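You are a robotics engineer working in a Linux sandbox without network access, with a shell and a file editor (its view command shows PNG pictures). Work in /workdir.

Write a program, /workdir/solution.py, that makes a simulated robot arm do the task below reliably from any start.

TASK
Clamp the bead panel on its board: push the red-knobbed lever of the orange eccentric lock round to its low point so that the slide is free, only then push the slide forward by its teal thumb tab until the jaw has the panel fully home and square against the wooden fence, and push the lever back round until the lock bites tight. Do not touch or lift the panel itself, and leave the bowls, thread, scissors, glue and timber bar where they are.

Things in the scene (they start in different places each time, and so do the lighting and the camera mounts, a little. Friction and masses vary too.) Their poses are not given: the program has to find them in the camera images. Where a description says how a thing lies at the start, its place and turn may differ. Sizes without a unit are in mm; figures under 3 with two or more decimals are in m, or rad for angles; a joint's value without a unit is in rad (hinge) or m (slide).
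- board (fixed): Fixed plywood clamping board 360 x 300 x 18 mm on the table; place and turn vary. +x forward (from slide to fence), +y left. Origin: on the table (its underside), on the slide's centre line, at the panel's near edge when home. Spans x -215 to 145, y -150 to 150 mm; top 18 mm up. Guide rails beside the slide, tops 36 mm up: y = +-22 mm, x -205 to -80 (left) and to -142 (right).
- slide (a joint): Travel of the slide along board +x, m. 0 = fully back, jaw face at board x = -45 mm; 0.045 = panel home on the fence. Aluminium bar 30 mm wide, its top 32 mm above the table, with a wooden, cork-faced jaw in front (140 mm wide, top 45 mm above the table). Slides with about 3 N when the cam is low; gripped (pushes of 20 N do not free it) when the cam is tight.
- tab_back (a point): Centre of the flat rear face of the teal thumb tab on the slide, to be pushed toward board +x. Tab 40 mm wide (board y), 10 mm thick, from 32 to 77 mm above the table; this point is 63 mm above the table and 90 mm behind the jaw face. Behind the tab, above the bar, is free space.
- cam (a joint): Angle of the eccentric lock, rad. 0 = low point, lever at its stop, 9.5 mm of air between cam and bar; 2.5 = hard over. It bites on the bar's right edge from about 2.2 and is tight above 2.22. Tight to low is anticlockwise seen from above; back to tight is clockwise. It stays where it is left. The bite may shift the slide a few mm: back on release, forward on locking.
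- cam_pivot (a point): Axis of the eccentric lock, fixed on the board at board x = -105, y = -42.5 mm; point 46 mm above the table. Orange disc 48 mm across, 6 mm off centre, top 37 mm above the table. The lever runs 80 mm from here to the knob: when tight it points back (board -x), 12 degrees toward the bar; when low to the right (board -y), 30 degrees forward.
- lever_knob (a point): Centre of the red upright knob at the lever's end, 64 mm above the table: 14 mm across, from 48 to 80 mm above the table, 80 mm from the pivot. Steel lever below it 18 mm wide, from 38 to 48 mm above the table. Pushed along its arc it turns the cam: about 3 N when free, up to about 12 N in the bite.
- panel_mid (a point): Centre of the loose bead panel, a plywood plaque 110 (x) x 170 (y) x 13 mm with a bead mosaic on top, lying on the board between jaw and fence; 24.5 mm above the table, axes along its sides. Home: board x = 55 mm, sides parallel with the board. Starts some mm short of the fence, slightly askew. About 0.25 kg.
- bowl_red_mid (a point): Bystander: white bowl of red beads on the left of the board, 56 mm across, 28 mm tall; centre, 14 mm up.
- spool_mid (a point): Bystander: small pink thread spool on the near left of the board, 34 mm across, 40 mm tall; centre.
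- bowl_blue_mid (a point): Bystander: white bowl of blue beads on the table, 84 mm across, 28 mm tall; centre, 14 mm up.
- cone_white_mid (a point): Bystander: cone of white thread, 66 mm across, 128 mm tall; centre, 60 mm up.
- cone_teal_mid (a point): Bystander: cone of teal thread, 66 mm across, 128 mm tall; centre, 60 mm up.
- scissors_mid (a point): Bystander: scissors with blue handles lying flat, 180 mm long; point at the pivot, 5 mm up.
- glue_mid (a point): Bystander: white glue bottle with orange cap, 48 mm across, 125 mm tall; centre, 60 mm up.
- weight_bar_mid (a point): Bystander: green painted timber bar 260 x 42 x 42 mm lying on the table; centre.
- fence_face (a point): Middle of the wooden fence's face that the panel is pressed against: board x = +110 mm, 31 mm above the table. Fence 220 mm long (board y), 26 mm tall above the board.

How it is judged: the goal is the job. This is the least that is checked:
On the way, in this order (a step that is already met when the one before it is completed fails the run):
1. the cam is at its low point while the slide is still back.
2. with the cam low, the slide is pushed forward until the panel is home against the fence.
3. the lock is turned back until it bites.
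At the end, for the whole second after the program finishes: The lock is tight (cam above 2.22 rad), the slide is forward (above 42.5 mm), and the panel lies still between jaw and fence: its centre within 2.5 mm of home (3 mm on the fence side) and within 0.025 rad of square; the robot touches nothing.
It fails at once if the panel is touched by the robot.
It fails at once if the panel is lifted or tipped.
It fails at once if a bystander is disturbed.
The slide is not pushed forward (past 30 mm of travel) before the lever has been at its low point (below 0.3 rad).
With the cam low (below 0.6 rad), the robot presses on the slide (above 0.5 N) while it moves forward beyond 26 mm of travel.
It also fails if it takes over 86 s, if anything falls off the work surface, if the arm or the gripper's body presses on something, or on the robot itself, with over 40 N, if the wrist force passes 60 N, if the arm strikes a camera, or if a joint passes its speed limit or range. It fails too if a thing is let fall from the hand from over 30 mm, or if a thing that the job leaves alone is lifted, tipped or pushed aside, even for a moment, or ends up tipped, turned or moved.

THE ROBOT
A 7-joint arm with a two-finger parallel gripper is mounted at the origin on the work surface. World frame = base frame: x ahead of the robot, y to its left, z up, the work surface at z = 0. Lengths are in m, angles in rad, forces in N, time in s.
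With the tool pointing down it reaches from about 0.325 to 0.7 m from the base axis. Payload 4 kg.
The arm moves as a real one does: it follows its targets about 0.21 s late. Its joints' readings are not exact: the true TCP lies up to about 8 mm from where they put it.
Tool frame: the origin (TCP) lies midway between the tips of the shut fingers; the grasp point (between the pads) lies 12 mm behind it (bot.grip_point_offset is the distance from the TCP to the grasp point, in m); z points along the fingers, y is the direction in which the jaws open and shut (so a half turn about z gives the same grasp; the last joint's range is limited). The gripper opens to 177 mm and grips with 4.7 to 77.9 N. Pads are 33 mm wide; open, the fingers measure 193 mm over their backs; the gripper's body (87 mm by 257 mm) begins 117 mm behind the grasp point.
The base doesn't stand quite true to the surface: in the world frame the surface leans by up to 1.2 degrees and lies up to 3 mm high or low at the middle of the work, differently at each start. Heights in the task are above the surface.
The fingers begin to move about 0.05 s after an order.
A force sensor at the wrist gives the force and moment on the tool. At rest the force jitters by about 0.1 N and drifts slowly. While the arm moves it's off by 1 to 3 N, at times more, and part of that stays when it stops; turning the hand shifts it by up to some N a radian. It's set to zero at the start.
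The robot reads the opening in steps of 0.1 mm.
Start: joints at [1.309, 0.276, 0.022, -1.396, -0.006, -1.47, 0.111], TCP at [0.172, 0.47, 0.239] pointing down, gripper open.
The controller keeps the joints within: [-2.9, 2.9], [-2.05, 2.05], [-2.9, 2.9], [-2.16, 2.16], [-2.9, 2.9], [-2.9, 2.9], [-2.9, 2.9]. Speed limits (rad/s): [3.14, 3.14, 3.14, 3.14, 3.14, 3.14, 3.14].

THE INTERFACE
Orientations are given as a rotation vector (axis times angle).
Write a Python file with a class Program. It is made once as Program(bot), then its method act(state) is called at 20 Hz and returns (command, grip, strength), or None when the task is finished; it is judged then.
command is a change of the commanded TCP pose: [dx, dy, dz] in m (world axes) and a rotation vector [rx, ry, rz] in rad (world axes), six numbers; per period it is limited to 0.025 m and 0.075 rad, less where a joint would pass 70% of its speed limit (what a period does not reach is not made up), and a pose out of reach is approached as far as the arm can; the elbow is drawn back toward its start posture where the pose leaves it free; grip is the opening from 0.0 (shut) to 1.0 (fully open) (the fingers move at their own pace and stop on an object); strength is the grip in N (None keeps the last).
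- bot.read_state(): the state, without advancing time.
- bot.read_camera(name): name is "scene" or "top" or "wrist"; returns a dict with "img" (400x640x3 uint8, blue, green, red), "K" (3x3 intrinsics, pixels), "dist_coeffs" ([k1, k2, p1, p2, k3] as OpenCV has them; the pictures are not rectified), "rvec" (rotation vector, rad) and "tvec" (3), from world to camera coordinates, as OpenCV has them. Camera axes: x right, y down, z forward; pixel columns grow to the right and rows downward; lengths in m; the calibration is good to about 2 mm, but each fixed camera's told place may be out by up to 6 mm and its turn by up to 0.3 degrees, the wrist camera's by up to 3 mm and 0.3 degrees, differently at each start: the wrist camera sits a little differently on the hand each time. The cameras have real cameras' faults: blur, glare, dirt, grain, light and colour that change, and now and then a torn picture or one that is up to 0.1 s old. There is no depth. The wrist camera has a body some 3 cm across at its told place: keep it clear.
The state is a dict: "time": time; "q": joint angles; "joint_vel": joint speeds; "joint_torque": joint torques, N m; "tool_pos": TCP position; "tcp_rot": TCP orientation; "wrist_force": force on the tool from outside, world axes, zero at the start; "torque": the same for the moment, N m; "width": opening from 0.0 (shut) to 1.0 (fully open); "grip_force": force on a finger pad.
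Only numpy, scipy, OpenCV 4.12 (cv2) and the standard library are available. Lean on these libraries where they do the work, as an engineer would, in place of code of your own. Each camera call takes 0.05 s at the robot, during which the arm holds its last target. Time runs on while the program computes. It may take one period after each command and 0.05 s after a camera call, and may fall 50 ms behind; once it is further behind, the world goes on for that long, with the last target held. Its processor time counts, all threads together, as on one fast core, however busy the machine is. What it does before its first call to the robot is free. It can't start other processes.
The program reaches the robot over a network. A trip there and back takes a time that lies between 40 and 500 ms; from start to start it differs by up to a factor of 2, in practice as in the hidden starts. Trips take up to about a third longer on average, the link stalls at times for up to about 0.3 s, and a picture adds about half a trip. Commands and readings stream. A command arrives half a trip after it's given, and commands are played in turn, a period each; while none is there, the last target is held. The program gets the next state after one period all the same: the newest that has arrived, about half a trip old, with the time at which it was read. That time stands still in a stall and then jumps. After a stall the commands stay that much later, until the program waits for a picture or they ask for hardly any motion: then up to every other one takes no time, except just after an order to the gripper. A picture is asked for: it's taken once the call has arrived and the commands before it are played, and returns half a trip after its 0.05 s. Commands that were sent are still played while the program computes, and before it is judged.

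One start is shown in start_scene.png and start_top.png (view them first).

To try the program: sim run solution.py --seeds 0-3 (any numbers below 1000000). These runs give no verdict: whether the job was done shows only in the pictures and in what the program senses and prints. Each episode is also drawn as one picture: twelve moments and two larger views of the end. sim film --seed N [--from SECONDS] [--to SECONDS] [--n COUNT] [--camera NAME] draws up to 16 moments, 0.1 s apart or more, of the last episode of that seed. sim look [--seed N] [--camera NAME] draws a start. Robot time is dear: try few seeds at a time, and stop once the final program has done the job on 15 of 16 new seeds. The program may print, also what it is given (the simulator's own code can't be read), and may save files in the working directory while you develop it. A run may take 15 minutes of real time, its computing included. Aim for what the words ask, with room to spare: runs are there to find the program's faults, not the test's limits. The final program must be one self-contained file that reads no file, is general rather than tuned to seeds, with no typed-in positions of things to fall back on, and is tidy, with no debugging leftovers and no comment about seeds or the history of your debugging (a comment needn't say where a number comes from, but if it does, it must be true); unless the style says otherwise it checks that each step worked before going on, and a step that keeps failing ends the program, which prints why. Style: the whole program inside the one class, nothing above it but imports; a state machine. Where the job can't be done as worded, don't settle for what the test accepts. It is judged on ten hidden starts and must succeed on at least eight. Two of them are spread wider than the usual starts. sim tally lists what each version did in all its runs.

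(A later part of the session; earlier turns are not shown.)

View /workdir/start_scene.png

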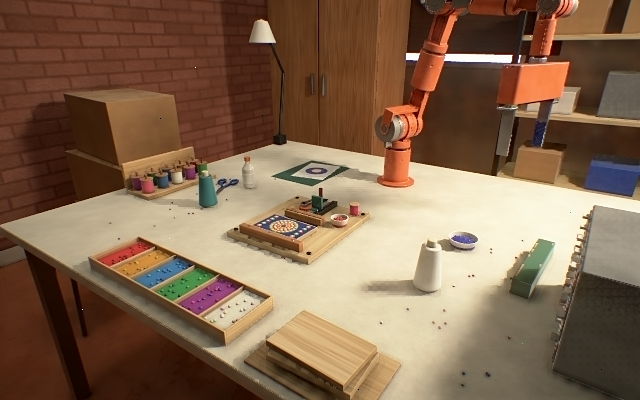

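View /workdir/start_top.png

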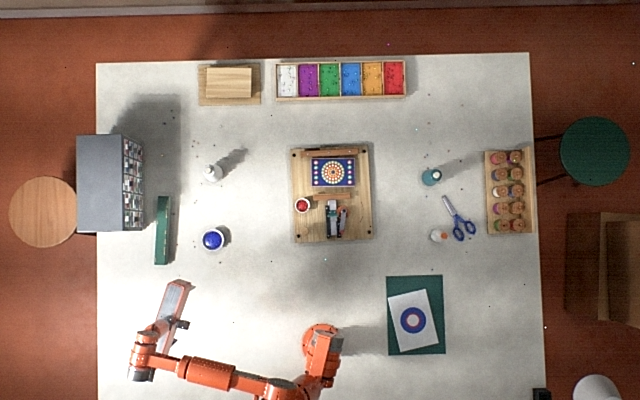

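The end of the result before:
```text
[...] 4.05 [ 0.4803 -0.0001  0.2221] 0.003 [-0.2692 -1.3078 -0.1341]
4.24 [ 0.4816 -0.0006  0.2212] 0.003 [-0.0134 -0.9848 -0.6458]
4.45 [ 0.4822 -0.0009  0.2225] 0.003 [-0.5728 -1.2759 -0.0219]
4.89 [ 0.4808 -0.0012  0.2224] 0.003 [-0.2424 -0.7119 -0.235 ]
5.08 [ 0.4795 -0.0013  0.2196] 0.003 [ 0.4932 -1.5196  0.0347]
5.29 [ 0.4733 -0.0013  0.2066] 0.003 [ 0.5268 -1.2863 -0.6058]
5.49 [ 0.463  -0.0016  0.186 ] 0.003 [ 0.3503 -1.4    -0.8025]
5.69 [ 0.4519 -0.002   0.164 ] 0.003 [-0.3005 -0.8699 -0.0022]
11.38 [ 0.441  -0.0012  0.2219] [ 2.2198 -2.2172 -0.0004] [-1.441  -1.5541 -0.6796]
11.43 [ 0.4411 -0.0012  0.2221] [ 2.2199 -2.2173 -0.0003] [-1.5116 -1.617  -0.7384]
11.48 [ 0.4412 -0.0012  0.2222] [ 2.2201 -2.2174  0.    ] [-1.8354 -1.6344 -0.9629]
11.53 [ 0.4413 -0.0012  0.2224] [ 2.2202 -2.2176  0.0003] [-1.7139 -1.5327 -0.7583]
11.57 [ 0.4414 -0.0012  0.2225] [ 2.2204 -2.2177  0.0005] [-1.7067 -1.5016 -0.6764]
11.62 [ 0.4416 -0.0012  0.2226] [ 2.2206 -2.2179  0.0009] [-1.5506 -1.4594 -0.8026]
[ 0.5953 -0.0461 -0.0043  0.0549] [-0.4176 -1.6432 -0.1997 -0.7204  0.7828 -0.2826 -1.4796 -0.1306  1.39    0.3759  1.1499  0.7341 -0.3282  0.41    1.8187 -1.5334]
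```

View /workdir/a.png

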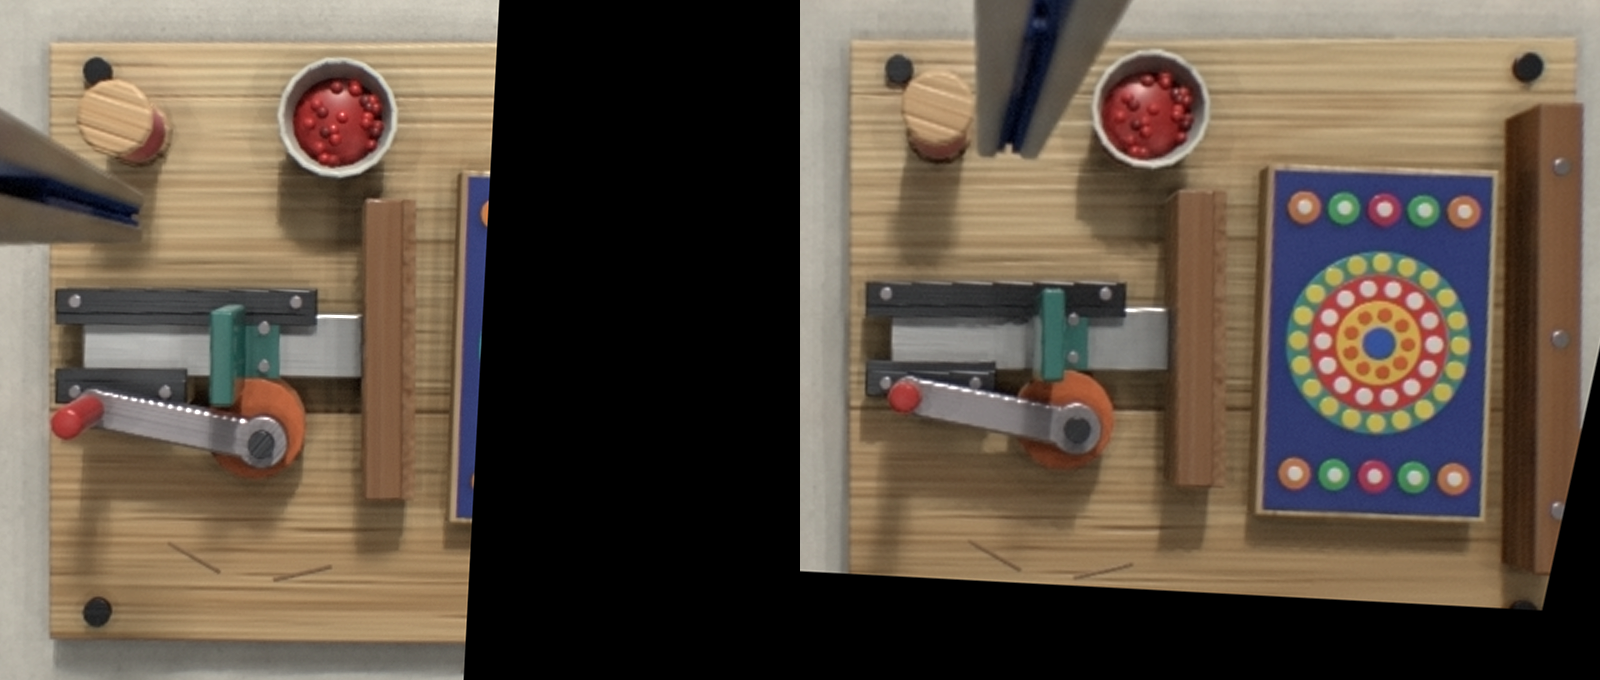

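```bash
cd /workdir; cat > dev/ba.py <<'E'
import cv2,numpy as np,pickle
from scipy.spatial.transform import Rotation as R
from scipy.optimize import least_squares
np.set_printoptions(precision=2,suppress=True,linewidth=160)
log,tr=pickle.load(open('dev/d/probe0.pkl','rb'))
W=[c for n,c,s in log if n=='wrist'][1:]
def proj(c,x,P):
    P=R.from_rotvec(x[3:]).apply(np.array(P,float).reshape(-1,3))+x[:3]
    return cv2.projectPoints(P/1000,c['rvec'],c['tvec'],c['K'],c['dist_coeffs'])[0].reshape(-1,2)
L=np.array([(-192,135,19,-7),(-192,-135,19,-7),(122,135,19,-7),(122,-135,19,-7),(-105,-42.5,52,-6.5),(-197,22,37,3),(-88,22,37,3),(-197,-22,37,3),(-150,-22,37,3),(122,80,45,4),(122,0,45,4),(122,-80,45,4)]
 +[(49+a,b,31,3.5) for a in(-38,0,38) for b in (-64,64)]+[(-114,9,36,3),(-114,-9,36,3)],float)
X=[np.array([595.3,-46.1,-4.3,0,0,.055]) for c in W]
def find(c,x,l,win):
    r=abs(l[3]);h=r+2.5;g=np.arange(-h-win,h+win+.01,.25);A,B=np.meshgrid(g,g)
    uv=proj(c,x,np.c_[l[0]+A.ravel(),l[1]+B.ravel(),np.full(A.size,l[2])]).reshape(*A.shape,2).astype('f')
    p=cv2.remap(c['img'][...,0 if l[3]>0 else 1].astype('f'),uv,None,cv2.INTER_CUBIC)
    t=np.arange(-h,h+.01,.25);T=np.sign(l[3])*np.tanh((r-np.hypot(*np.meshgrid(t,t)))/.8)
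    m=cv2.matchTemplate(p,T.astype('f'),cv2.TM_CCOEFF_NORMED);_,s,_,(i,j)=cv2.minMaxLoc(m);k=len(t)//2
    return uv[j+k,i+k],s
for it in range(3):
    obs=[];ed=[]
    for i,c in enumerate(W):
        for k,l in enumerate(L):
            u,s=find(c,X[i],l,6 if it==0 else 3)
            if s>.7: obs.append((i,k,u))
        im=cv2.GaussianBlur(c['img'].astype('f'),(0,0),.6);ch=im[...,2]-im[...,0]
        for p,n in [((-215,y),(-1,0)) for y in range(-140,141,10)]+[((a,s*150),(0,s)) for a in range(-200,140,10) for s in(1,-1)]+[((145,y),(1,0)) for y in(120,130,140)]:
            t=np.arange(-5,5.01,.1);uv=proj(c,X[i],np.c_[p[0]+t*n[0],p[1]+t*n[1],t*0+18])
            if uv.min()<2 or uv[:,0].max()>637 or uv[:,1].max()>318: continue
            v=cv2.remap(ch,uv[None].astype('f'),None,cv2.INTER_LINEAR)[0];a,b=v[:20].mean(),v[-20:].mean()
            if a-b<20: continue
            j=np.argmax(np.convolve(v-(a+b)/2,np.ones(1))<0);ed.append((i,p,n,uv[j]))
    def res(z):
        Xs=z[:24].reshape(4,6);P=z[24:].reshape(-1,3);r=[proj(W[i],Xs[i],P[k])[0]-u for i,k,u in obs]
        for i,p,n,u in ed:
            a,b=proj(W[i],Xs[i],[(*p,18),(p[0]+n[1],p[1]-n[0],18)]);d=(b-a)/np.linalg.norm(b-a);r.append([d[0]*(u-a)[1]-d[1]*(u-a)[0]])
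        r.append((P-L[:,:3]).ravel()*.03);r.append((P[:4,2]-19.5)*.3);r.append((P[5:9,2]-37)*.3)
        return np.concatenate(r)
    o=least_squares(res,np.r_[np.ravel(X),L[:,:3].ravel()],loss='soft_l1',f_scale=.4,x_scale='jac',max_nfev=25);X=o.x[:24].reshape(4,6);L[:,:3]=o.x[24:].reshape(-1,3)
print(np.c_[L,[sum(k==j for _,k,_ in obs) for j in range(len(L))]]);print(X*[1,1,1,57.3,57.3,57.3],np.median(abs(o.fun)))
E
python3 dev/ba.py
```

```text
[[-190.61  134.56   19.57   -7.      4.  ]
 [-190.35 -135.41   19.51   -7.      2.  ]
 [ 120.38  134.34   19.5    -7.      1.  ]
 [ 122.   -135.     19.5    -7.      0.  ]
 [-105.49  -43.18   48.04   -6.5     4.  ]
 [-195.17   21.62   36.97    3.      4.  ]
 [ -90.42   21.07   36.8     3.      4.  ]
 [-195.24  -21.03   37.33    3.      3.  ]
 [-152.12  -20.41   37.05    3.      2.  ]
 [ 119.76   80.82   43.65    4.      1.  ]
 [ 119.51    0.57   43.31    4.      1.  ]
 [ 118.87  -79.63   42.8     4.      1.  ]
 [  11.    -64.     31.      3.5     0.  ]
 [   4.79   63.39   34.54    3.5     3.  ]
 [  49.    -64.     31.      3.5     0.  ]
 [  42.68   62.13   34.61    3.5     3.  ]
 [  87.    -64.     31.      3.5     0.  ]
 [  81.51   61.39   33.      3.5     2.  ]
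 [-114.      9.     36.      3.      0.  ]
 [-105.36   -8.35   37.07    3.      3.  ]]
[[594.34 -46.84  -2.88   0.38  -0.7    2.97]
 [594.66 -47.56  -2.74   0.57  -0.89   2.94]
 [595.1  -46.48  -2.27   0.2   -0.78   2.99]
 [594.96 -46.21  -2.16   0.09  -0.73   3.02]] 0.020545059285740734
```

```bash
cd /workdir; cat > solution.py <<'E'
import cv2
import numpy as np
from scipy.optimize import least_squares
from scipy.spatial.transform import Rotation


class Program:
    """Frees the eccentric lock, pushes the slide home and locks it again.

    A state machine: each state is a generator that yields one arm command per
    period and returns the name of the next state. All pushing is done with the
    shut fingers, and every push is followed by a look with the wrist camera.

    Geometry is in the board's frame, in mm; angles are in rad, forces in N.
    """

    PERIOD = 0.05
    LAST_PUSH_START = 71.0      # s; a later push would overrun the time limit
    MAX_TRIES = 3
    GRIP_STRENGTH = 60.0

    # The fixture.
    BOARD_TOP = 18.0
    PIVOT = np.array([-105.0, -42.5])
    LEVER_LENGTH = 80.0
    LEVER_LOW = np.radians(-60.0)       # direction of the lever at cam angle 0
    KNOB_RADIUS = 7.0
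    KNOB_HEIGHT = 64.0
    TAB_BACK = -135.0                   # x of the tab's rear face at zero travel
    TAB_TOP = 77.0
    SLIDE_HOME = 45.0
    PANEL_HOME = 55.0
    # Round marks as (x, y, z, radius, -1 if dark or +1 if bright).
    SCREWS = np.array(
        [(x, y, 20, 7, -1) for x in (-190, 120) for y in (-135, 135)]
        + [(-105, -42.5, 50, 6.5, -1)]
        + [(x, y, 37, 3, 1) for x, y in ((-195, 21), (-90, 21), (-195, -21), (-152, -21))]
        + [(119.5, y, 44, 4, 1) for y in (-80, 0, 80)])
    PANEL_BEADS = np.array(             # x and y from the panel's centre
        [(19.2 * i, y, 32, 3.5, 1) for i in range(-2, 3) for y in (-64, 64)])

    # The hand. Its heading is the direction of the tool's x axis on the board.
    FINGER_HALF_THICKNESS = 8.0
    FINGER_HALF_WIDTH = 16.5
    HEADING_LOW = np.radians(90.0)      # with the lever low; spares the last joint
    PUSH_HEIGHT = 61.0
    CLEAR_HEIGHT = 105.0
    VIEWPOINT = np.array([-42.0, 55.0, 255.0])
    STAND_OFF = 13.0                    # air beside the fingers on the way down

    # Pushing.
    PUSH_SPEED = 45.0                   # mm/s
    CREEP_SPEED = 3.5                   # mm/s, where a hard stop may come
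    CREEP_ZONE = 5.0
    OVERRUN = 12.0
    BUMP_FORCE = 10.0
    JAM_FORCE = 28.0
    STOP_FORCE = 11.0
    SEAT_FORCE = 14.0
    BITE_FORCE = 22.0
    CAM_LOCK_TARGET = 2.40

    # What the checks accept.
    CAM_LOW = 0.08
    CAM_TIGHT = 2.26
    SLIDE_TOLERANCE = 2.0
    PANEL_TOLERANCE = 2.0
    SQUARE_TOLERANCE = 0.018

    def __init__(self, bot):
        self.bot = bot
        self.states = {
            "find_board": self.find_board,
            "check_start": self.check_start,
            "unlock": self.unlock,
            "check_unlocked": self.check_unlocked,
            "push_slide": self.push_slide,
            "check_home": self.check_home,
            "lock": self.lock,
            "check_locked": self.check_locked,
        }
        self.tries = dict.fromkeys(self.states, 0)
        self.state = "find_board"
        self.activity = self.states[self.state]()

        self.sensed = None              # newest robot state
        self.stale_periods = 0
        self.forces = []                # newest wrist force readings
        self.target_pos = None          # commanded TCP pose, world frame
        self.target_rot = None
        self.board_pos = None           # board pose, world frame, m
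        self.board_rot = None
        self.cam = None                 # what the last look measured
        self.slide = None
        self.panel = None               # x, y, turn

    def act(self, state):
        self.sense(state)
        while self.state not in ("done", "failed"):
            try:
                return next(self.activity), 0.0, self.GRIP_STRENGTH
            except StopIteration as finished:
                self.state = finished.value
                if self.state in self.states:
                    self.activity = self.states[self.state]()
        return None

    # ------------------------------------------------------------------ states

    def find_board(self):
        """Rough pose of the board from a fixed camera."""
        yield from self.hold(self.PERIOD)
        camera = ("top", "scene")[self.tries["find_board"] % 2]
        if not self.match_board(self.bot.read_camera(camera)):
            return self.retry("find_board", f"no board in the {camera} picture")
        return "check_start"

    def check_start(self):
        if not (yield from self.look()):
            return self.retry("find_board", "the wrist camera cannot make out the fixture")
        return "unlock"

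    def unlock(self):
        """Push the knob anticlockwise until the lever meets its stop."""
        start = self.cam

        def path(travel):
            return self.beside_knob(start - travel / self.LEVER_LENGTH, -1)

        yield from self.push(path, start * self.LEVER_LENGTH, self.STOP_FORCE,
                             self.PUSH_SPEED, self.OVERRUN)
        return "check_unlocked"

    def check_unlocked(self):
        if not (yield from self.look()):
            return self.fail("cannot see the fixture after unlocking")
        if self.cam > self.CAM_LOW:
            return self.retry("unlock", f"the cam is not low ({self.cam:.2f} rad)")
        return "push_slide"

    def push_slide(self):
        """Push the tab forward until the fence resists through the panel."""
        start = self.TAB_BACK + self.slide - self.FINGER_HALF_WIDTH

        def path(travel):
            return np.array([start + travel, 0.0, self.PUSH_HEIGHT]), 0.0

        force = self.SEAT_FORCE + 4.0 * self.tries["push_slide"]
        yield from self.push(path, self.SLIDE_HOME - self.slide, force,
                             self.PUSH_SPEED / 3, self.OVERRUN)
        return "check_home"

    def check_home(self):
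        if not (yield from self.look()):
            return self.fail("cannot see the fixture after pushing the slide")
        if not self.panel_is_home():
            return self.retry("push_slide", "the panel is not home and square")
        return "lock"

    def lock(self):
        """Push the knob clockwise well into the bite."""
        start = self.cam
        target = self.CAM_LOCK_TARGET + 0.04 * self.tries["lock"]

        def path(travel):
            return self.beside_knob(start + travel / self.LEVER_LENGTH, 1)

        yield from self.push(path, (target - start) * self.LEVER_LENGTH, self.BITE_FORCE,
                             self.PUSH_SPEED, 0.0)
        return "check_locked"

    def check_locked(self):
        if not (yield from self.look()):
            return self.fail("cannot see the fixture after locking")
        if not self.panel_is_home():
            return self.retry("unlock", "the panel left its place while locking")
        if self.cam < self.CAM_TIGHT:
            return self.retry("lock", f"the lock is not tight ({self.cam:.2f} rad)")
        print("The panel is clamped.")
        return "done"

    def retry(self, state, reason):
        self.tries[state] += 1
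        if self.tries[state] >= self.MAX_TRIES:
            return self.fail(f"{reason}, after {self.MAX_TRIES} tries")
        if self.sensed["time"] > self.LAST_PUSH_START:
            return self.fail(f"{reason}, and there is no time to try again")
        print(f"Trying again: {reason}.")
        return state

    def fail(self, reason):
        print(f"Giving up in {self.state}: {reason}.")
        return "failed"

    def panel_is_home(self):
        return (self.slide > self.SLIDE_HOME - self.SLIDE_TOLERANCE
                and abs(self.panel[0] - self.PANEL_HOME) < self.PANEL_TOLERANCE
                and abs(self.panel[2]) < self.SQUARE_TOLERANCE)

    # ------------------------------------------------------------------ motion

    def sense(self, state):
        fresh = self.sensed is None or state["time"] > self.sensed["time"]
        self.stale_periods = 0 if fresh else self.stale_periods + 1
        self.sensed = state
        if fresh:
            self.forces = self.forces[-2:] + [np.array(state["wrist_force"])]
        if self.target_pos is None:
            self.adopt_pose(state)

    def adopt_pose(self, state):
        """Take the pose of the resting arm as the commanded one."""
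        self.target_pos = np.array(state["tool_pos"])
        self.target_rot = Rotation.from_rotvec(state["tcp_rot"])

    def force(self):
        return np.median(self.forces, axis=0)

    def to_world(self, points):
        return self.board_rot.apply(points) / 1000.0 + self.board_pos

    def tool_pose(self, point, heading):
        """World pose of the tool pointing down at a point over the board."""
        yaw = self.board_rot.as_euler("ZYX")[0] + heading
        return self.to_world(point), Rotation.from_euler("ZX", [yaw, np.pi])

    def command(self, pos, rot):
        step = np.r_[pos - self.target_pos, (rot * self.target_rot.inv()).as_rotvec()]
        self.target_pos, self.target_rot = pos, rot
        return step

    def hold(self, seconds):
        for _ in range(round(seconds / self.PERIOD)):
            yield np.zeros(6)

    def move(self, point, heading, speed=220.0, guarded=False):
        """Straight, eased move. If guarded, returns False on meeting something."""
        pos, rot = self.tool_pose(point, heading)
        from_pos, from_rot, tare = self.target_pos, self.target_rot, self.force()
        turn = (rot * from_rot.inv()).as_rotvec()
        seconds = max(1000.0 * np.linalg.norm(pos - from_pos) / speed,
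                      np.linalg.norm(turn) / 0.9, 0.4)
        for t in np.linspace(0.0, 1.0, int(seconds / self.PERIOD) + 2)[1:]:
            if guarded and np.linalg.norm(self.force() - tare) > self.BUMP_FORCE:
                return False
            share = t * t * (3.0 - 2.0 * t)
            yield self.command(from_pos + share * (pos - from_pos),
                               Rotation.from_rotvec(share * turn) * from_rot)
        return True

    def beside_knob(self, cam, sense):
        """Hand pose with a finger's back on the knob, to raise (+1) or lower (-1) the cam."""
        square_on = self.LEVER_LOW - self.CAM_LOCK_TARGET + np.pi
        heading = self.HEADING_LOW + (square_on - self.HEADING_LOW) * cam / self.CAM_LOCK_TARGET
        normal = sense * np.array([-np.sin(heading), np.cos(heading)])
        centre = self.knob_at(cam) - normal * (self.KNOB_RADIUS + self.FINGER_HALF_THICKNESS)
        return np.r_[centre, self.PUSH_HEIGHT], heading

    def knob_at(self, cam):
        direction = self.LEVER_LOW - cam
        return self.PIVOT + self.LEVER_LENGTH * np.stack(
            [np.cos(direction), np.sin(direction)], axis=-1)

    def push(self, path, length, end_force, speed, overrun):
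        """Come down behind a part, push it along path(travel), back off and rise.

        Contact is expected at travel 0 and the end of the stroke at travel `length`.
        """
        travel = -self.STAND_OFF
        point, heading = path(travel)
        yield from self.move(np.r_[point[:2], self.CLEAR_HEIGHT], heading)
        yield from self.hold(0.3)
        if (yield from self.move(point, heading, speed=35.0, guarded=True)):
            yield from self.hold(0.4)
            travel = yield from self.stroke(path, travel, length, end_force, speed, overrun)
            point, heading = path(travel - self.STAND_OFF)
            yield from self.move(point, heading, speed=35.0)
            yield from self.hold(0.2)
        else:
            print("Met something on the way down.")
        yield from self.move(np.r_[point[:2], self.CLEAR_HEIGHT], heading, speed=90.0)

    def stroke(self, path, travel, length, end_force, speed, overrun):
        """Advance until the force builds up or the path ends; returns the travel reached.

        Force readings come late, so the last part is crept and a stalled link halts the hand.
        """
        tare = self.force()
        while travel < length + overrun:
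            remaining = length - travel
            limit = end_force if remaining < 3 * self.CREEP_ZONE else self.JAM_FORCE
            if np.linalg.norm((self.force() - tare)[:2]) > limit:
                return travel
            if self.stale_periods < 3:
                setting_off = 12.0 + 1.5 * max(travel - 8.0, 0.0)
                arriving = self.CREEP_SPEED + 1.5 * max(remaining - self.CREEP_ZONE, 0.0)
                travel += min(speed, setting_off, arriving) * self.PERIOD
            yield self.command(*self.tool_pose(*path(travel)))
        yield from self.hold(0.4)
        return travel

    # ------------------------------------------------------------------ vision

    def look(self):
        """Measure board, cam, slide and panel from the viewpoint; False if that fails."""
        for shift in ((0, 0, 0), (0, 0, 0), (-15, 25, 0), (-10, 50, 10)):
            yield from self.move(self.VIEWPOINT + shift, 0.0)
            yield from self.hold(0.7)
            shot = self.bot.read_camera("wrist")
            self.adopt_pose(self.bot.read_state())
            if self.measure(shot):
                return True
        return False

    def measure(self, shot):
        if not self.fit_board(shot):
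            return False
        found = self.measure_cam(shot), self.measure_slide(shot), self.measure_panel(shot)
        if any(value is None for value in found):
            return False
        self.cam, self.slide, self.panel = found
        print(f"{self.state}: cam {self.cam:.3f} rad, slide {self.slide:.1f} mm, "
              f"panel at {self.panel[0]:.1f} mm, turned {self.panel[2]:.3f} rad")
        return True

    @staticmethod
    def project(shot, world_points):
        """Pixels of world points; the camera's own distortion is applied."""
        in_camera = Rotation.from_rotvec(np.ravel(shot["rvec"])).apply(world_points)
        in_camera += np.ravel(shot["tvec"])
        x, y = (in_camera[:, :2] / in_camera[:, 2:]).T
        k1, k2, p1, p2, k3 = np.ravel(shot["dist_coeffs"])
        r2 = x * x + y * y
        radial = 1.0 + r2 * (k1 + r2 * (k2 + r2 * k3))
        bent = np.c_[x * radial + 2 * p1 * x * y + p2 * (r2 + 2 * x * x),
                     y * radial + 2 * p2 * x * y + p1 * (r2 + 2 * y * y)]
        return bent * np.diag(shot["K"])[:2] + shot["K"][:2, 2]

    def sample(self, shot, x, y, z, to_world=None):
        """The picture's colours at a grid of board points, and their pixels."""
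        x, y, z = np.broadcast_arrays(x, y, z)
        points = (to_world or self.to_world)(np.c_[x.ravel(), y.ravel(), z.ravel()])
        pixels = self.project(shot, points).reshape(*x.shape, 2).astype(np.float32)
        return cv2.remap(shot["img"].astype(np.float32), pixels, None, cv2.INTER_LINEAR), pixels

    def match_board(self, shot):
        """Search the table for the board's pattern of warm wood and blue panel."""
        cell, half, middle = 4.0, 150, np.array([550.0, 0.0])
        axis = cell * np.arange(-half, half + 1)
        colours, _ = self.sample(shot, middle[0] + axis, middle[1] + axis[:, None],
                                 self.BOARD_TOP, lambda points: points / 1000.0)
        warmth = (colours[..., 2] - colours[..., 0]) / (colours.sum(axis=2) + 20.0)

        x, y = np.meshgrid(np.arange(-244, 176, cell), np.arange(-180, 181, cell))
        pattern = np.zeros(x.shape, np.float32)
        pattern[(x > -215) & (x < 145) & (abs(y) < 150)] = 1.0
        pattern[(x > -205) & (x < -65) & (abs(y) < 28)] = 0.0
        pattern[(abs(x - 48) < 52) & (abs(y) < 82)] = -1.2
        pattern[np.hypot(x - 48, y) < 45] = 0.7
        pattern = cv2.GaussianBlur(pattern, (0, 0), 1.0)

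        def match(degrees):
            turn = cv2.getRotationMatrix2D((half, half), float(degrees), 1.0)
            turned = cv2.warpAffine(warmth, turn, warmth.shape)
            _, score, _, corner = cv2.minMaxLoc(
                cv2.matchTemplate(turned, pattern, cv2.TM_CCOEFF_NORMED))
            return score, degrees, corner

        rough = max(map(match, range(-90, 91, 5)))[1]
        score, degrees, corner = max(map(match, rough + np.arange(-4.0, 4.1, 0.5)))
        if score < 0.5:
            return False
        self.board_rot = Rotation.from_euler("z", degrees, degrees=True)
        origin = cell * (np.array(corner) - half) - (x[0, 0], y[0, 0])
        self.board_pos = (np.r_[middle, 0.0] + self.board_rot.apply(np.r_[origin, 0.0])) / 1000.0
        return True

    def mark_scores(self, shot, mark, reach, cell):
        """Likeness to a round mark within `reach` of its place, and each score's pixel."""
        x, y, z, radius, polarity = mark
        rim, span = round((radius + 2.5) / cell), round(reach / cell)
        axis = cell * np.arange(-rim, rim + 1)
        disc = polarity * np.tanh(radius - np.hypot(axis, axis[:, None]))
        axis = cell * np.arange(-rim - span, rim + span + 1)
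        colours, pixels = self.sample(shot, x + axis, y + axis[:, None], z)
        channel = np.ascontiguousarray(colours[..., 0 if polarity > 0 else 1])
        scores = cv2.matchTemplate(channel, disc.astype(np.float32), cv2.TM_CCOEFF_NORMED)
        return scores, pixels[rim:-rim, rim:-rim]

    def common_shift(self, shot, marks, reach, slack):
        """The x, y shift that puts the most marks within `slack` of a match."""
        votes = 0.0
        for mark in marks:
            scores, _ = self.mark_scores(shot, mark, reach, 1.0)
            votes += cv2.dilate(np.maximum(scores, 0.0) ** 2, np.ones((2 * slack + 1,) * 2))
        column, row = cv2.minMaxLoc(cv2.GaussianBlur(votes, (0, 0), slack / 2))[3]
        return np.array([column - reach, row - reach, 0.0])

    def fit_marks(self, shot, marks, reach, place, guess, stiffness):
        """Fit the parameters of place(parameters, points) -> world points to the marks seen.

        `stiffness` pulls each parameter toward zero. Returns the parameters and
        the marks that agree with them.
        """
        parameters, agreeing = np.array(guess, float), marks[:0]
        for window in (reach, 2.5):
            expected = self.board_rot.inv().apply(
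                place(parameters, marks[:, :3]) - self.board_pos) * 1000.0
            seen, pixels = [], []
            for mark, point in zip(marks, expected):
                scores, grid = self.mark_scores(shot, np.r_[point, mark[3:]], window, 0.3)
                _, score, _, (column, row) = cv2.minMaxLoc(scores)
                if score > 0.6:
                    seen.append(mark)
                    pixels.append(grid[row, column])
            if len(seen) < 4:
                return parameters, marks[:0]
            seen = np.array(seen)

            def misfit(p):
                return self.project(shot, place(p, seen[:, :3])) - pixels

            for scale in (3.0, 0.5):
                parameters = least_squares(
                    lambda p: np.r_[misfit(p).ravel(), p * stiffness], parameters,
                    loss="cauchy", f_scale=scale, x_scale="jac", max_nfev=20).x
            agreeing = seen[np.linalg.norm(misfit(parameters), axis=1) < 1.2]
        return parameters, agreeing

    def fit_board(self, shot):
        """Refine the board's pose on its screw heads."""
        def rotation(p):
            return Rotation.from_euler("ZYX", p[3:])

        def place(p, points):
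            return (rotation(p).apply(points) + p[:3]) / 1000.0

        origin = 1000.0 * self.to_world(self.common_shift(shot, self.SCREWS, 40, 5))
        guess = np.r_[origin, self.board_rot.as_euler("ZYX")]
        pose, agreeing = self.fit_marks(shot, self.SCREWS, 9.0, place, guess, (0, 0, 0, 0, 15, 15))
        if len(agreeing) < 7 or np.ptp(agreeing[:, :2], axis=0).min() < 150.0:
            return False
        self.board_pos, self.board_rot = pose[:3] / 1000.0, rotation(pose)
        return True

    def measure_cam(self, shot):
        """Cam angle from the red blob on the knob's arc."""
        cams = np.arange(-0.4, 2.9, 0.005)
        radii = np.arange(0.75, 1.25, 0.005)[:, None, None]
        points = self.PIVOT + radii * (self.knob_at(cams) - self.PIVOT)
        colours, _ = self.sample(shot, points[..., 0], points[..., 1], self.KNOB_HEIGHT)
        blue, green, red = np.moveaxis(colours, 2, 0)
        redness = (red - 2 * green + blue) / (red + green + blue + 15.0)
        redness = cv2.GaussianBlur(redness - np.median(redness), (0, 0), 2.0)
        peak = np.percentile(redness, 99.5)
        if peak < 0.12:
            return None
        _, _, stats, centres = cv2.connectedComponentsWithStats(
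            (redness > 0.4 * peak).astype(np.uint8))
        blob = 1 + np.argmax(stats[1:, cv2.CC_STAT_AREA])
        area = stats[blob, cv2.CC_STAT_AREA] * (0.005 * self.LEVER_LENGTH) ** 2
        if not 100.0 < area < 700.0:
            return None
        return np.interp(centres[blob, 0], np.arange(len(cams)), cams)

    def measure_slide(self, shot):
        """Slide travel from the rear edge of the teal tab's top."""
        travels = np.arange(-15.0, 65.0, 0.2)
        colours, _ = self.sample(shot, self.TAB_BACK + travels,
                                 np.arange(-12.0, 12.5)[:, None], self.TAB_TOP)
        _, green, red = np.median(colours, axis=0).T
        teal = (green - red) / (green + red + 10.0)
        teal -= np.median(teal[:40])
        if teal.max() < 0.1:
            return None
        edge = np.argmax(teal > 0.5 * teal.max())
        around = slice(max(edge - 15, 0), edge + 10)
        return travels[around][np.argmin(np.gradient(red)[around])]

    def measure_panel(self, shot):
        """Panel's x, y and turn from its two rows of white bead centres."""
        def place(p, points):
            return self.to_world(Rotation.from_euler("z", p[2]).apply(points) + (p[0], p[1], 0.0))

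        centre = np.array([self.PANEL_HOME - 6.0, 0.0, 0.0])
        centre += self.common_shift(shot, self.PANEL_BEADS + np.r_[centre, 0, 0], 18, 5)
        pose, agreeing = self.fit_marks(shot, self.PANEL_BEADS, 8.0, place, centre, 0.0)
        return pose if len(agreeing) >= 6 else None
E
cat > dev/hook.py <<'E'

import pickle, os, time as _t
_P=Program
class Program(_P):
    def __init__(s,bot):
        s._tr=[]; s._sh=[]
        class B:
            def read_state(b): return bot.read_state()
            def read_camera(b,n):
                c=bot.read_camera(n); s._sh.append([n,s.state,c,s.board_pos,s.board_rot]); return c
        super().__init__(B())
    def measure(s,shot):
        r=super().measure(shot); print('   t=%.1f'%s.sensed['time'],r,s.board_pos.round(4),s.board_rot.as_euler('ZYX',degrees=True).round(2),'fed',s._fed); return r
    def fit_marks(s,*a):
        r=super().fit_marks(*a); s._fed=(getattr(s,'_fed',())+(len(r[1]),))[-2:]; return r
    def stroke(s,path,travel,length,*a):
        r=yield from super().stroke(path,travel,length,*a); print('   stroke end-length %.1f'%(r-length)); return r
    def act(s,st):
        r=super().act(st)
        s._tr.append((s.state,st,s.target_pos,s.target_rot,s.board_pos,s.board_rot))
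        if r is None or st['time']>85:
            n=len(os.listdir('/workdir/dev/d')); pickle.dump((s._sh,s._tr),open(f'/workdir/dev/d/run{n}.pkl','wb')); print('log',n); return None
        return r
E
cat > dev/t0.py <<'E'
import sys,pickle,time,cv2,numpy as np
sys.path.insert(0,'.');from solution import Program
log,tr=pickle.load(open('dev/d/probe0.pkl','rb'))
p=Program(None)
def show(): return p.board_pos.round(4),p.board_rot.as_euler('ZYX',degrees=True).round(2)
for f in ['start_top.png']+[f'pics/look_{i}.png' for i in range(1,5)]:
    print(p.match_board(dict(log[0][1],img=cv2.imread(f))),show())
print(p.match_board(log[1][1]),show())
for n,c,s in log[3:7]:
    t=time.process_time();p.match_board(log[0][1]);t1=time.process_time();print(show(),t1-t);print(p.fit_board(c),show(),p.measure_cam(c),p.measure_slide(c),p.measure_panel(c),time.process_time()-t1)
E
python3 dev/t0.py
```

```text
True (array([ 0.6027, -0.0266,  0.    ]), array([1.5, 0. , 0. ]))
True (array([ 0.58  , -0.1235,  0.    ]), array([-14.5,   0. ,   0. ]))
True (array([0.5468, 0.1736, 0.    ]), array([9., 0., 0.]))
True (array([0.6167, 0.0329, 0.    ]), array([-10.,   0.,   0.]))
True (array([ 0.5928, -0.0622,  0.    ]), array([2.5, 0. , 0. ]))
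True (array([ 0.5798, -0.0656,  0.    ]), array([5., 0., 0.]))
(array([ 0.5928, -0.0622,  0.    ]), array([2.5, 0. , 0. ])) 0.35515793800000006
False (array([ 0.5928, -0.0622,  0.    ]), array([2.5, 0. , 0. ])) 2.4658026388125367 12.599999999999902 [ 4.27592226e+01  1.38710710e+01 -2.37105374e-02] 0.2209803429999999
(array([ 0.5928, -0.0622,  0.    ]), array([2.5, 0. , 0. ])) 0.3658066029999998
False (array([ 0.5928, -0.0622,  0.    ]), array([2.5, 0. , 0. ])) 2.4604620181405923 11.599999999999905 None 0.15233983500000026
(array([ 0.5928, -0.0622,  0.    ]), array([2.5, 0. , 0. ])) 0.33379318999999974
False (array([ 0.5928, -0.0622,  0.    ]), array([2.5, 0. , 0. ])) 2.4503942307692332 11.599999999999905 [ 4.34926041e+01  1.44014088e+01 -2.67144685e-02] 0.22387352500000013
(array([ 0.5928, -0.0622,  0.    ]), array([2.5, 0. , 0. ])) 0.35801474700000036
True (array([ 0.5949, -0.0456, -0.0035]), array([ 3.08, -1.04,  0.65])) 2.278514109347445 10.799999999999908 [ 4.26024476e+01 -1.86075124e+00 -3.03232386e-02] 0.20721745200000008
```

```bash
cd /workdir; python3 -c "
import cv2,numpy as np
t=cv2.imread('pics/look_2.png')[140:280,215:345].astype('f');w=(t[...,2]-t[...,0])/(t.sum(2)+20)
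a=np.hstack([cv2.convertScaleAbs(t,alpha=2.5),cv2.cvtColor(np.clip(128+w*500,0,255).astype('uint8'),8)])
cv2.imwrite('b.png',cv2.resize(a,None,fx=6,fy=6,interpolation=cv2.INTER_CUBIC))"
```

View /workdir/b.png

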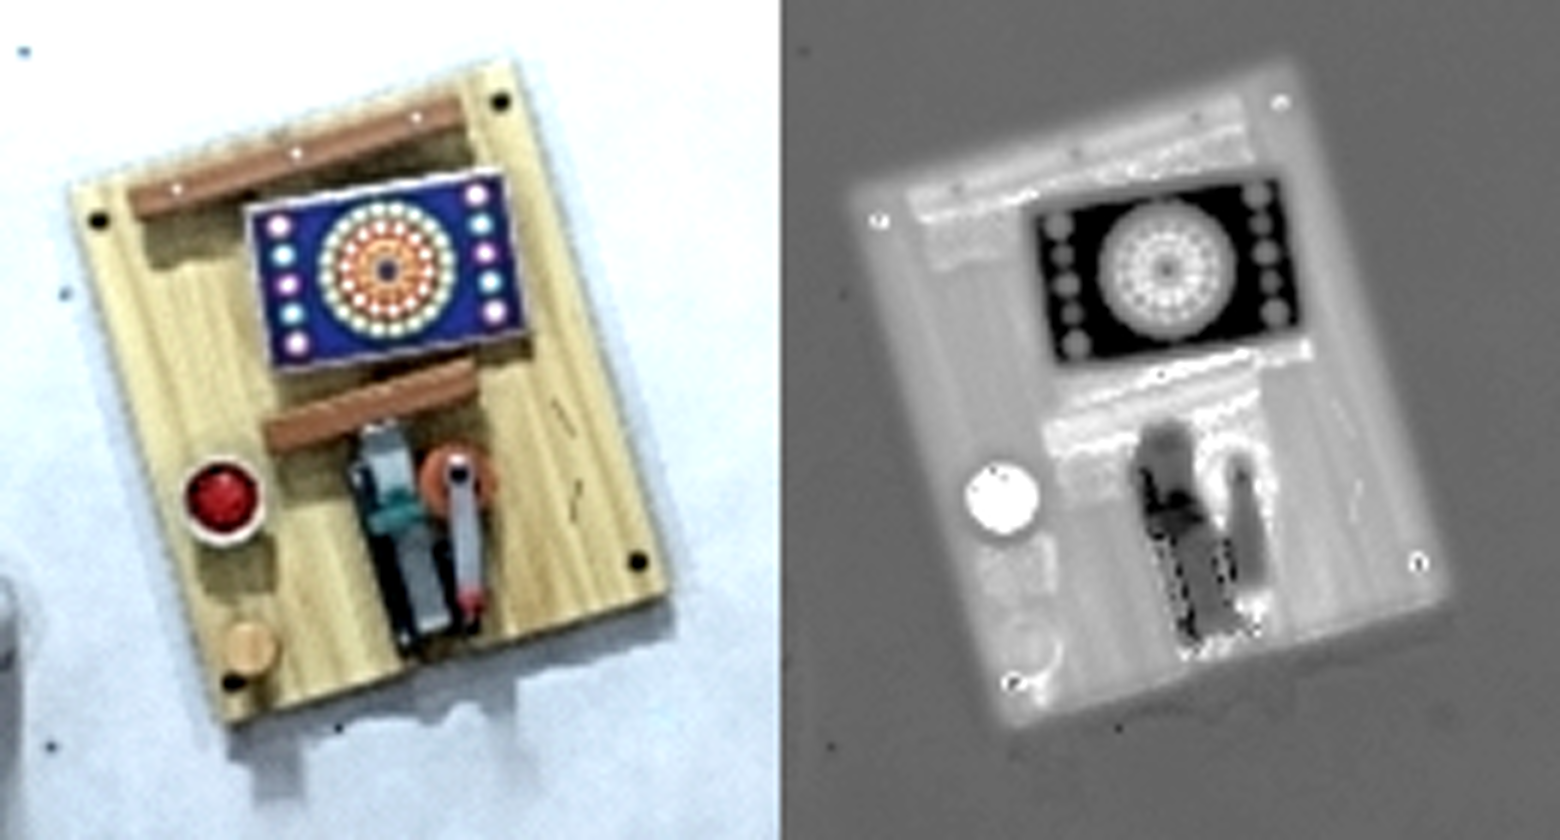

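```bash
cd /workdir; cat > dev/e1.py <<'E'
s=open('solution.py').read()
def rep(a,b):
    global s
    assert s.count(a)==1,a
    s=s.replace(a,b)
def between(a,b,new):
    global s
    i=s.index(a);j=s.index(b,i);s=s[:i]+new+s[j:]
between("        def match(degrees):","    def mark_scores",'''        def match(degrees, picture, mask=None):
            turn = cv2.getRotationMatrix2D((half, half), float(degrees), 1.0)
            scores = cv2.matchTemplate(cv2.warpAffine(picture, turn, picture.shape), pattern,
                                       cv2.TM_CCOEFF_NORMED, mask=mask)
            return np.nan_to_num(scores, posinf=0.0, neginf=0.0), turn

        rough = max(range(-90, 91, 5), key=lambda degrees: match(degrees, warmth)[0].max())
        scores, turn = match(rough, warmth)
        _, score, _, corner = cv2.minMaxLoc(scores)
        if score < 0.5:
            return False

''')
i=s.index("    def match_board");j=s.index("    def mark_scores")
s=s[:i]+'''    def match_board(self, shot):
        """Search the table for the board's pattern of warm wood and blue panel."""
        cell = 4.0
        x, y = np.meshgrid(np.arange(-244, 176, cell), np.arange(-180, 181, cell))
        pattern = np.zeros(x.shape, np.float32)
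        pattern[(x > -215) & (x < 145) & (abs(y) < 150)] = 1.0
        pattern[(x > -205) & (x < -65) & (abs(y) < 28)] = 0.0
        pattern[(abs(x - 48) < 52) & (abs(y) < 82)] = -1.2
        pattern[np.hypot(x - 48, y) < 45] = 0.7
        pattern = cv2.GaussianBlur(pattern, (0, 0), 1.0)
        outline = ((abs(x + 35) > 160) | (abs(y) > 125)).astype(np.float32)

        def search(around, half, turns, mask):
            axis = cell * np.arange(-half, half + 1)
            colours, _ = self.sample(shot, around[0] + axis, around[1] + axis[:, None],
                                     self.BOARD_TOP, lambda points: points / 1000.0)
            warmth = (colours[..., 2] - colours[..., 0]) / (colours.sum(axis=2) + 20.0)
            results = []
            for degrees in turns:
                turn = cv2.getRotationMatrix2D((half, half), degrees, 1.0)
                turned = cv2.warpAffine(warmth, turn, warmth.shape, borderMode=cv2.BORDER_REPLICATE)
                scores = cv2.matchTemplate(turned, pattern, cv2.TM_CCOEFF_NORMED, mask=mask)
                _, score, _, corner = cv2.minMaxLoc(np.nan_to_num(scores, posinf=0.0))
                results.append((score, degrees, corner))
            score, degrees, corner = max(results)
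            origin = np.r_[cell * (np.array(corner) - half) - (x[0, 0], y[0, 0]), 0.0]
            return score, degrees, around + Rotation.from_euler("z", degrees, True).apply(origin)

        middle_of_reach = np.array([550.0, 0.0, 0.0])
        score, degrees, origin = search(middle_of_reach, 150, np.arange(-90.0, 91.0, 5.0), None)
        if score < 0.45:
            return False
        # The panel lies askew, so only the board's outline tells its turn.
        _, degrees, origin = search(origin, 72, degrees + np.arange(-15.0, 16.0), outline)
        self.board_pos, self.board_rot = origin / 1000.0, Rotation.from_euler("z", degrees, True)
        return True

'''+s[j:]
between("    def common_shift","    def fit_marks",'''    def vote(self, shot, marks, centre, reach, turns):
        """Rough x, y and turn on the board of a pattern of marks expected near `centre`."""
        lever_arm = np.hypot(marks[:, 0], marks[:, 1]).max()
        margin = int(lever_arm * np.abs(turns).max()) + 2
        maps = []
        for mark in marks:
            scores, _ = self.mark_scores(shot, mark + np.r_[centre, 0, 0, 0], reach + margin, 1.0)
            maps.append(cv2.dilate(np.maximum(scores, 0.0) ** 2, np.ones((9, 9))))
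        results, size = [], 2 * reach + 1
        for turn in turns:
            moved = Rotation.from_euler("z", turn).apply(marks[:, :3]) - marks[:, :3]
            corners = np.rint(moved[:, :2]).astype(int) + margin
            votes = sum(m[j:j + size, i:i + size] for m, (i, j) in zip(maps, corners))
            _, score, _, (column, row) = cv2.minMaxLoc(cv2.GaussianBlur(votes, (0, 0), 2.0))
            results.append((score, centre[0] + column - reach, centre[1] + row - reach, turn))
        return max(results)[1:]

''')
between("        origin = 1000.0 * self.to_world(self.common","        pose, agreeing",'''        x, y, turn = self.vote(shot, self.SCREWS, (0.0, 0.0), 40, np.linspace(-0.09, 0.09, 13))
        guess = np.r_[1000.0 * self.to_world((x, y, 0.0)),
                      self.board_rot.as_euler("ZYX") + (turn, 0.0, 0.0)]
''')
between("        centre = np.array([self.PANEL_HOME - 6","        return pose if",'''        guess = self.vote(shot, self.PANEL_BEADS, (self.PANEL_HOME - 8.0, 0.0), 25,
                          np.linspace(-0.24, 0.24, 13))
        pose, agreeing = self.fit_marks(shot, self.PANEL_BEADS, 6.0, place, guess, 0.0)
''')
open('solution.py','w').write(s)
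E
python3 dev/e1.py; python3 dev/t0.py
cat > dev/go.sh <<'E'
cd /workdir; cat solution.py dev/hook.py > dev/logged.py; sim run dev/logged.py --seeds $1
E
```

```text
True (array([ 0.6014, -0.02  ,  0.    ]), array([4., 0., 0.]))
True (array([ 0.5867, -0.1258,  0.    ]), array([-15.,   0.,   0.]))
True (array([0.5479, 0.1995, 0.    ]), array([18.,  0.,  0.]))
True (array([0.6129, 0.0174, 0.    ]), array([-14.,   0.,   0.]))
True (array([ 0.594, -0.06 ,  0.   ]), array([3., 0., 0.]))
True (array([ 0.6185, -0.0396,  0.    ]), array([3., 0., 0.]))
(array([ 0.594, -0.06 ,  0.   ]), array([3., 0., 0.])) 0.4465656839999994
False (array([ 0.594, -0.06 ,  0.   ]), array([3., 0., 0.])) 2.453181312569524 11.199999999999907 [22.25918419 11.99999046 -0.0331757 ] 0.20524768900000012
(array([ 0.594, -0.06 ,  0.   ]), array([3., 0., 0.])) 0.4249380500000006
False (array([ 0.594, -0.06 ,  0.   ]), array([3., 0., 0.])) 2.4482297063903307 10.39999999999991 None 0.1504010969999996
(array([ 0.594, -0.06 ,  0.   ]), array([3., 0., 0.])) 0.4090798170000003
False (array([ 0.594, -0.06 ,  0.   ]), array([3., 0., 0.])) 2.4383414634146368 10.19999999999991 [ 4.22699922e+01  1.19213242e+01 -3.51514544e-02] 0.17845174699999955
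(array([ 0.594, -0.06 ,  0.   ]), array([3., 0., 0.])) 0.42552300200000026
True (array([ 0.5948, -0.0455, -0.0033]), array([ 3.08, -1.  ,  0.72])) 2.278218694885364 10.599999999999909 [ 4.25671474e+01 -1.87902159e+00 -2.97979655e-02] 0.17615835099999977
```

```bash
cd /workdir; cat > dev/e2.py <<'E'
exec(open('dev/e1.py').read().split('between("        def match')[0])
rep("for y in (-64, 64)])","for y in (-64, 64)]\n        + [(0, 0, 32, 8, -1)])")
rep("from its two rows of white bead centres","from the beads of its mosaic")
rep('''    def look(self):
        """Measure board, cam, slide and panel from the viewpoint; False if that fails."""''','''    def look(self, with_panel=False):
        """Measure board, cam, slide and, if asked, the panel; False if no view allows it."""''')
rep("if self.measure(shot):","if self.measure(shot, with_panel):")
between("    def measure(self","    @staticmethod",'''    def measure(self, shot, with_panel):
        if not self.fit_board(shot):
            return False
        self.cam, self.slide = self.measure_cam(shot), self.measure_slide(shot)
        self.panel = self.measure_panel(shot) if with_panel else None
        if self.cam is None or self.slide is None or (with_panel and self.panel is None):
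            return False
        report = f"{self.state}: cam {self.cam:.3f} rad, slide {self.slide:.1f} mm"
        if with_panel:
            report += f", panel at {self.panel[0]:.1f} mm and {self.panel[2]:.3f} rad"
        print(report)
        return True

''')
rep('''self.look()):
            return self.fail("cannot see the fixture after pushing''','''self.look(with_panel=True)):
            return self.fail("cannot see the fixture after pushing''')
rep('''self.look()):
            return self.fail("cannot see the fixture after locking''','''self.look(with_panel=True)):
            return self.fail("cannot see the fixture after locking''')
open('solution.py','w').write(s)
E
python3 dev/e2.py; sed -i 's/def measure(s,shot)/def measure(s,*a)/; s/super().measure(shot)/super().measure(*a)/' dev/hook.py; sh dev/go.sh 1
```

```text
seed 1: ran (59.28 s, 0.72 s of it while the program computed)
  peaks (forces smoothed over 0.04 s; joint_speed as a share of its limit): {'wrist_N': 23.08, 'joint_speed': 0.5}
  printed:
    check_start: cam 2.275 rad, slide 9.0 mm
       t=3.0 True [ 0.5733  0.1884 -0.0032] [15.46  1.99  0.39] fed (9,)
       stroke end-length 12.1
    check_unlocked: cam 0.007 rad, slide 6.8 mm
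       t=22.2 True [ 0.5734  0.1884 -0.0031] [15.53  1.95  0.43] fed (9, 9)
       stroke end-length 9.3
    check_home: cam 0.012 rad, slide 44.4 mm, panel at 54.2 mm and 0.003 rad
       t=36.2 True [ 0.5736  0.1884 -0.0033] [15.54  2.06  0.55] fed (8, 11)
       stroke end-length 0.1
       t=52.5 False [ 0.5734  0.1885 -0.003 ] [15.47  1.95  0.46] fed (7, 2)
       t=54.2 False [ 0.5734  0.1885 -0.003 ] [15.47  1.95  0.46] fed (2, 5)
       t=55.7 False [ 0.5727  0.188  -0.0039] [15.5   1.75  0.32] fed (9, 2)
       t=57.4 False [ 0.573   0.1883 -0.0033] [15.38  1.95  0.52] fed (8, 2)
    Giving up in check_locked: cannot see the fixture after locking.
    log 1
seed 1 drawn, picture: /workdir/pics/film_2_1.png
1 run
```

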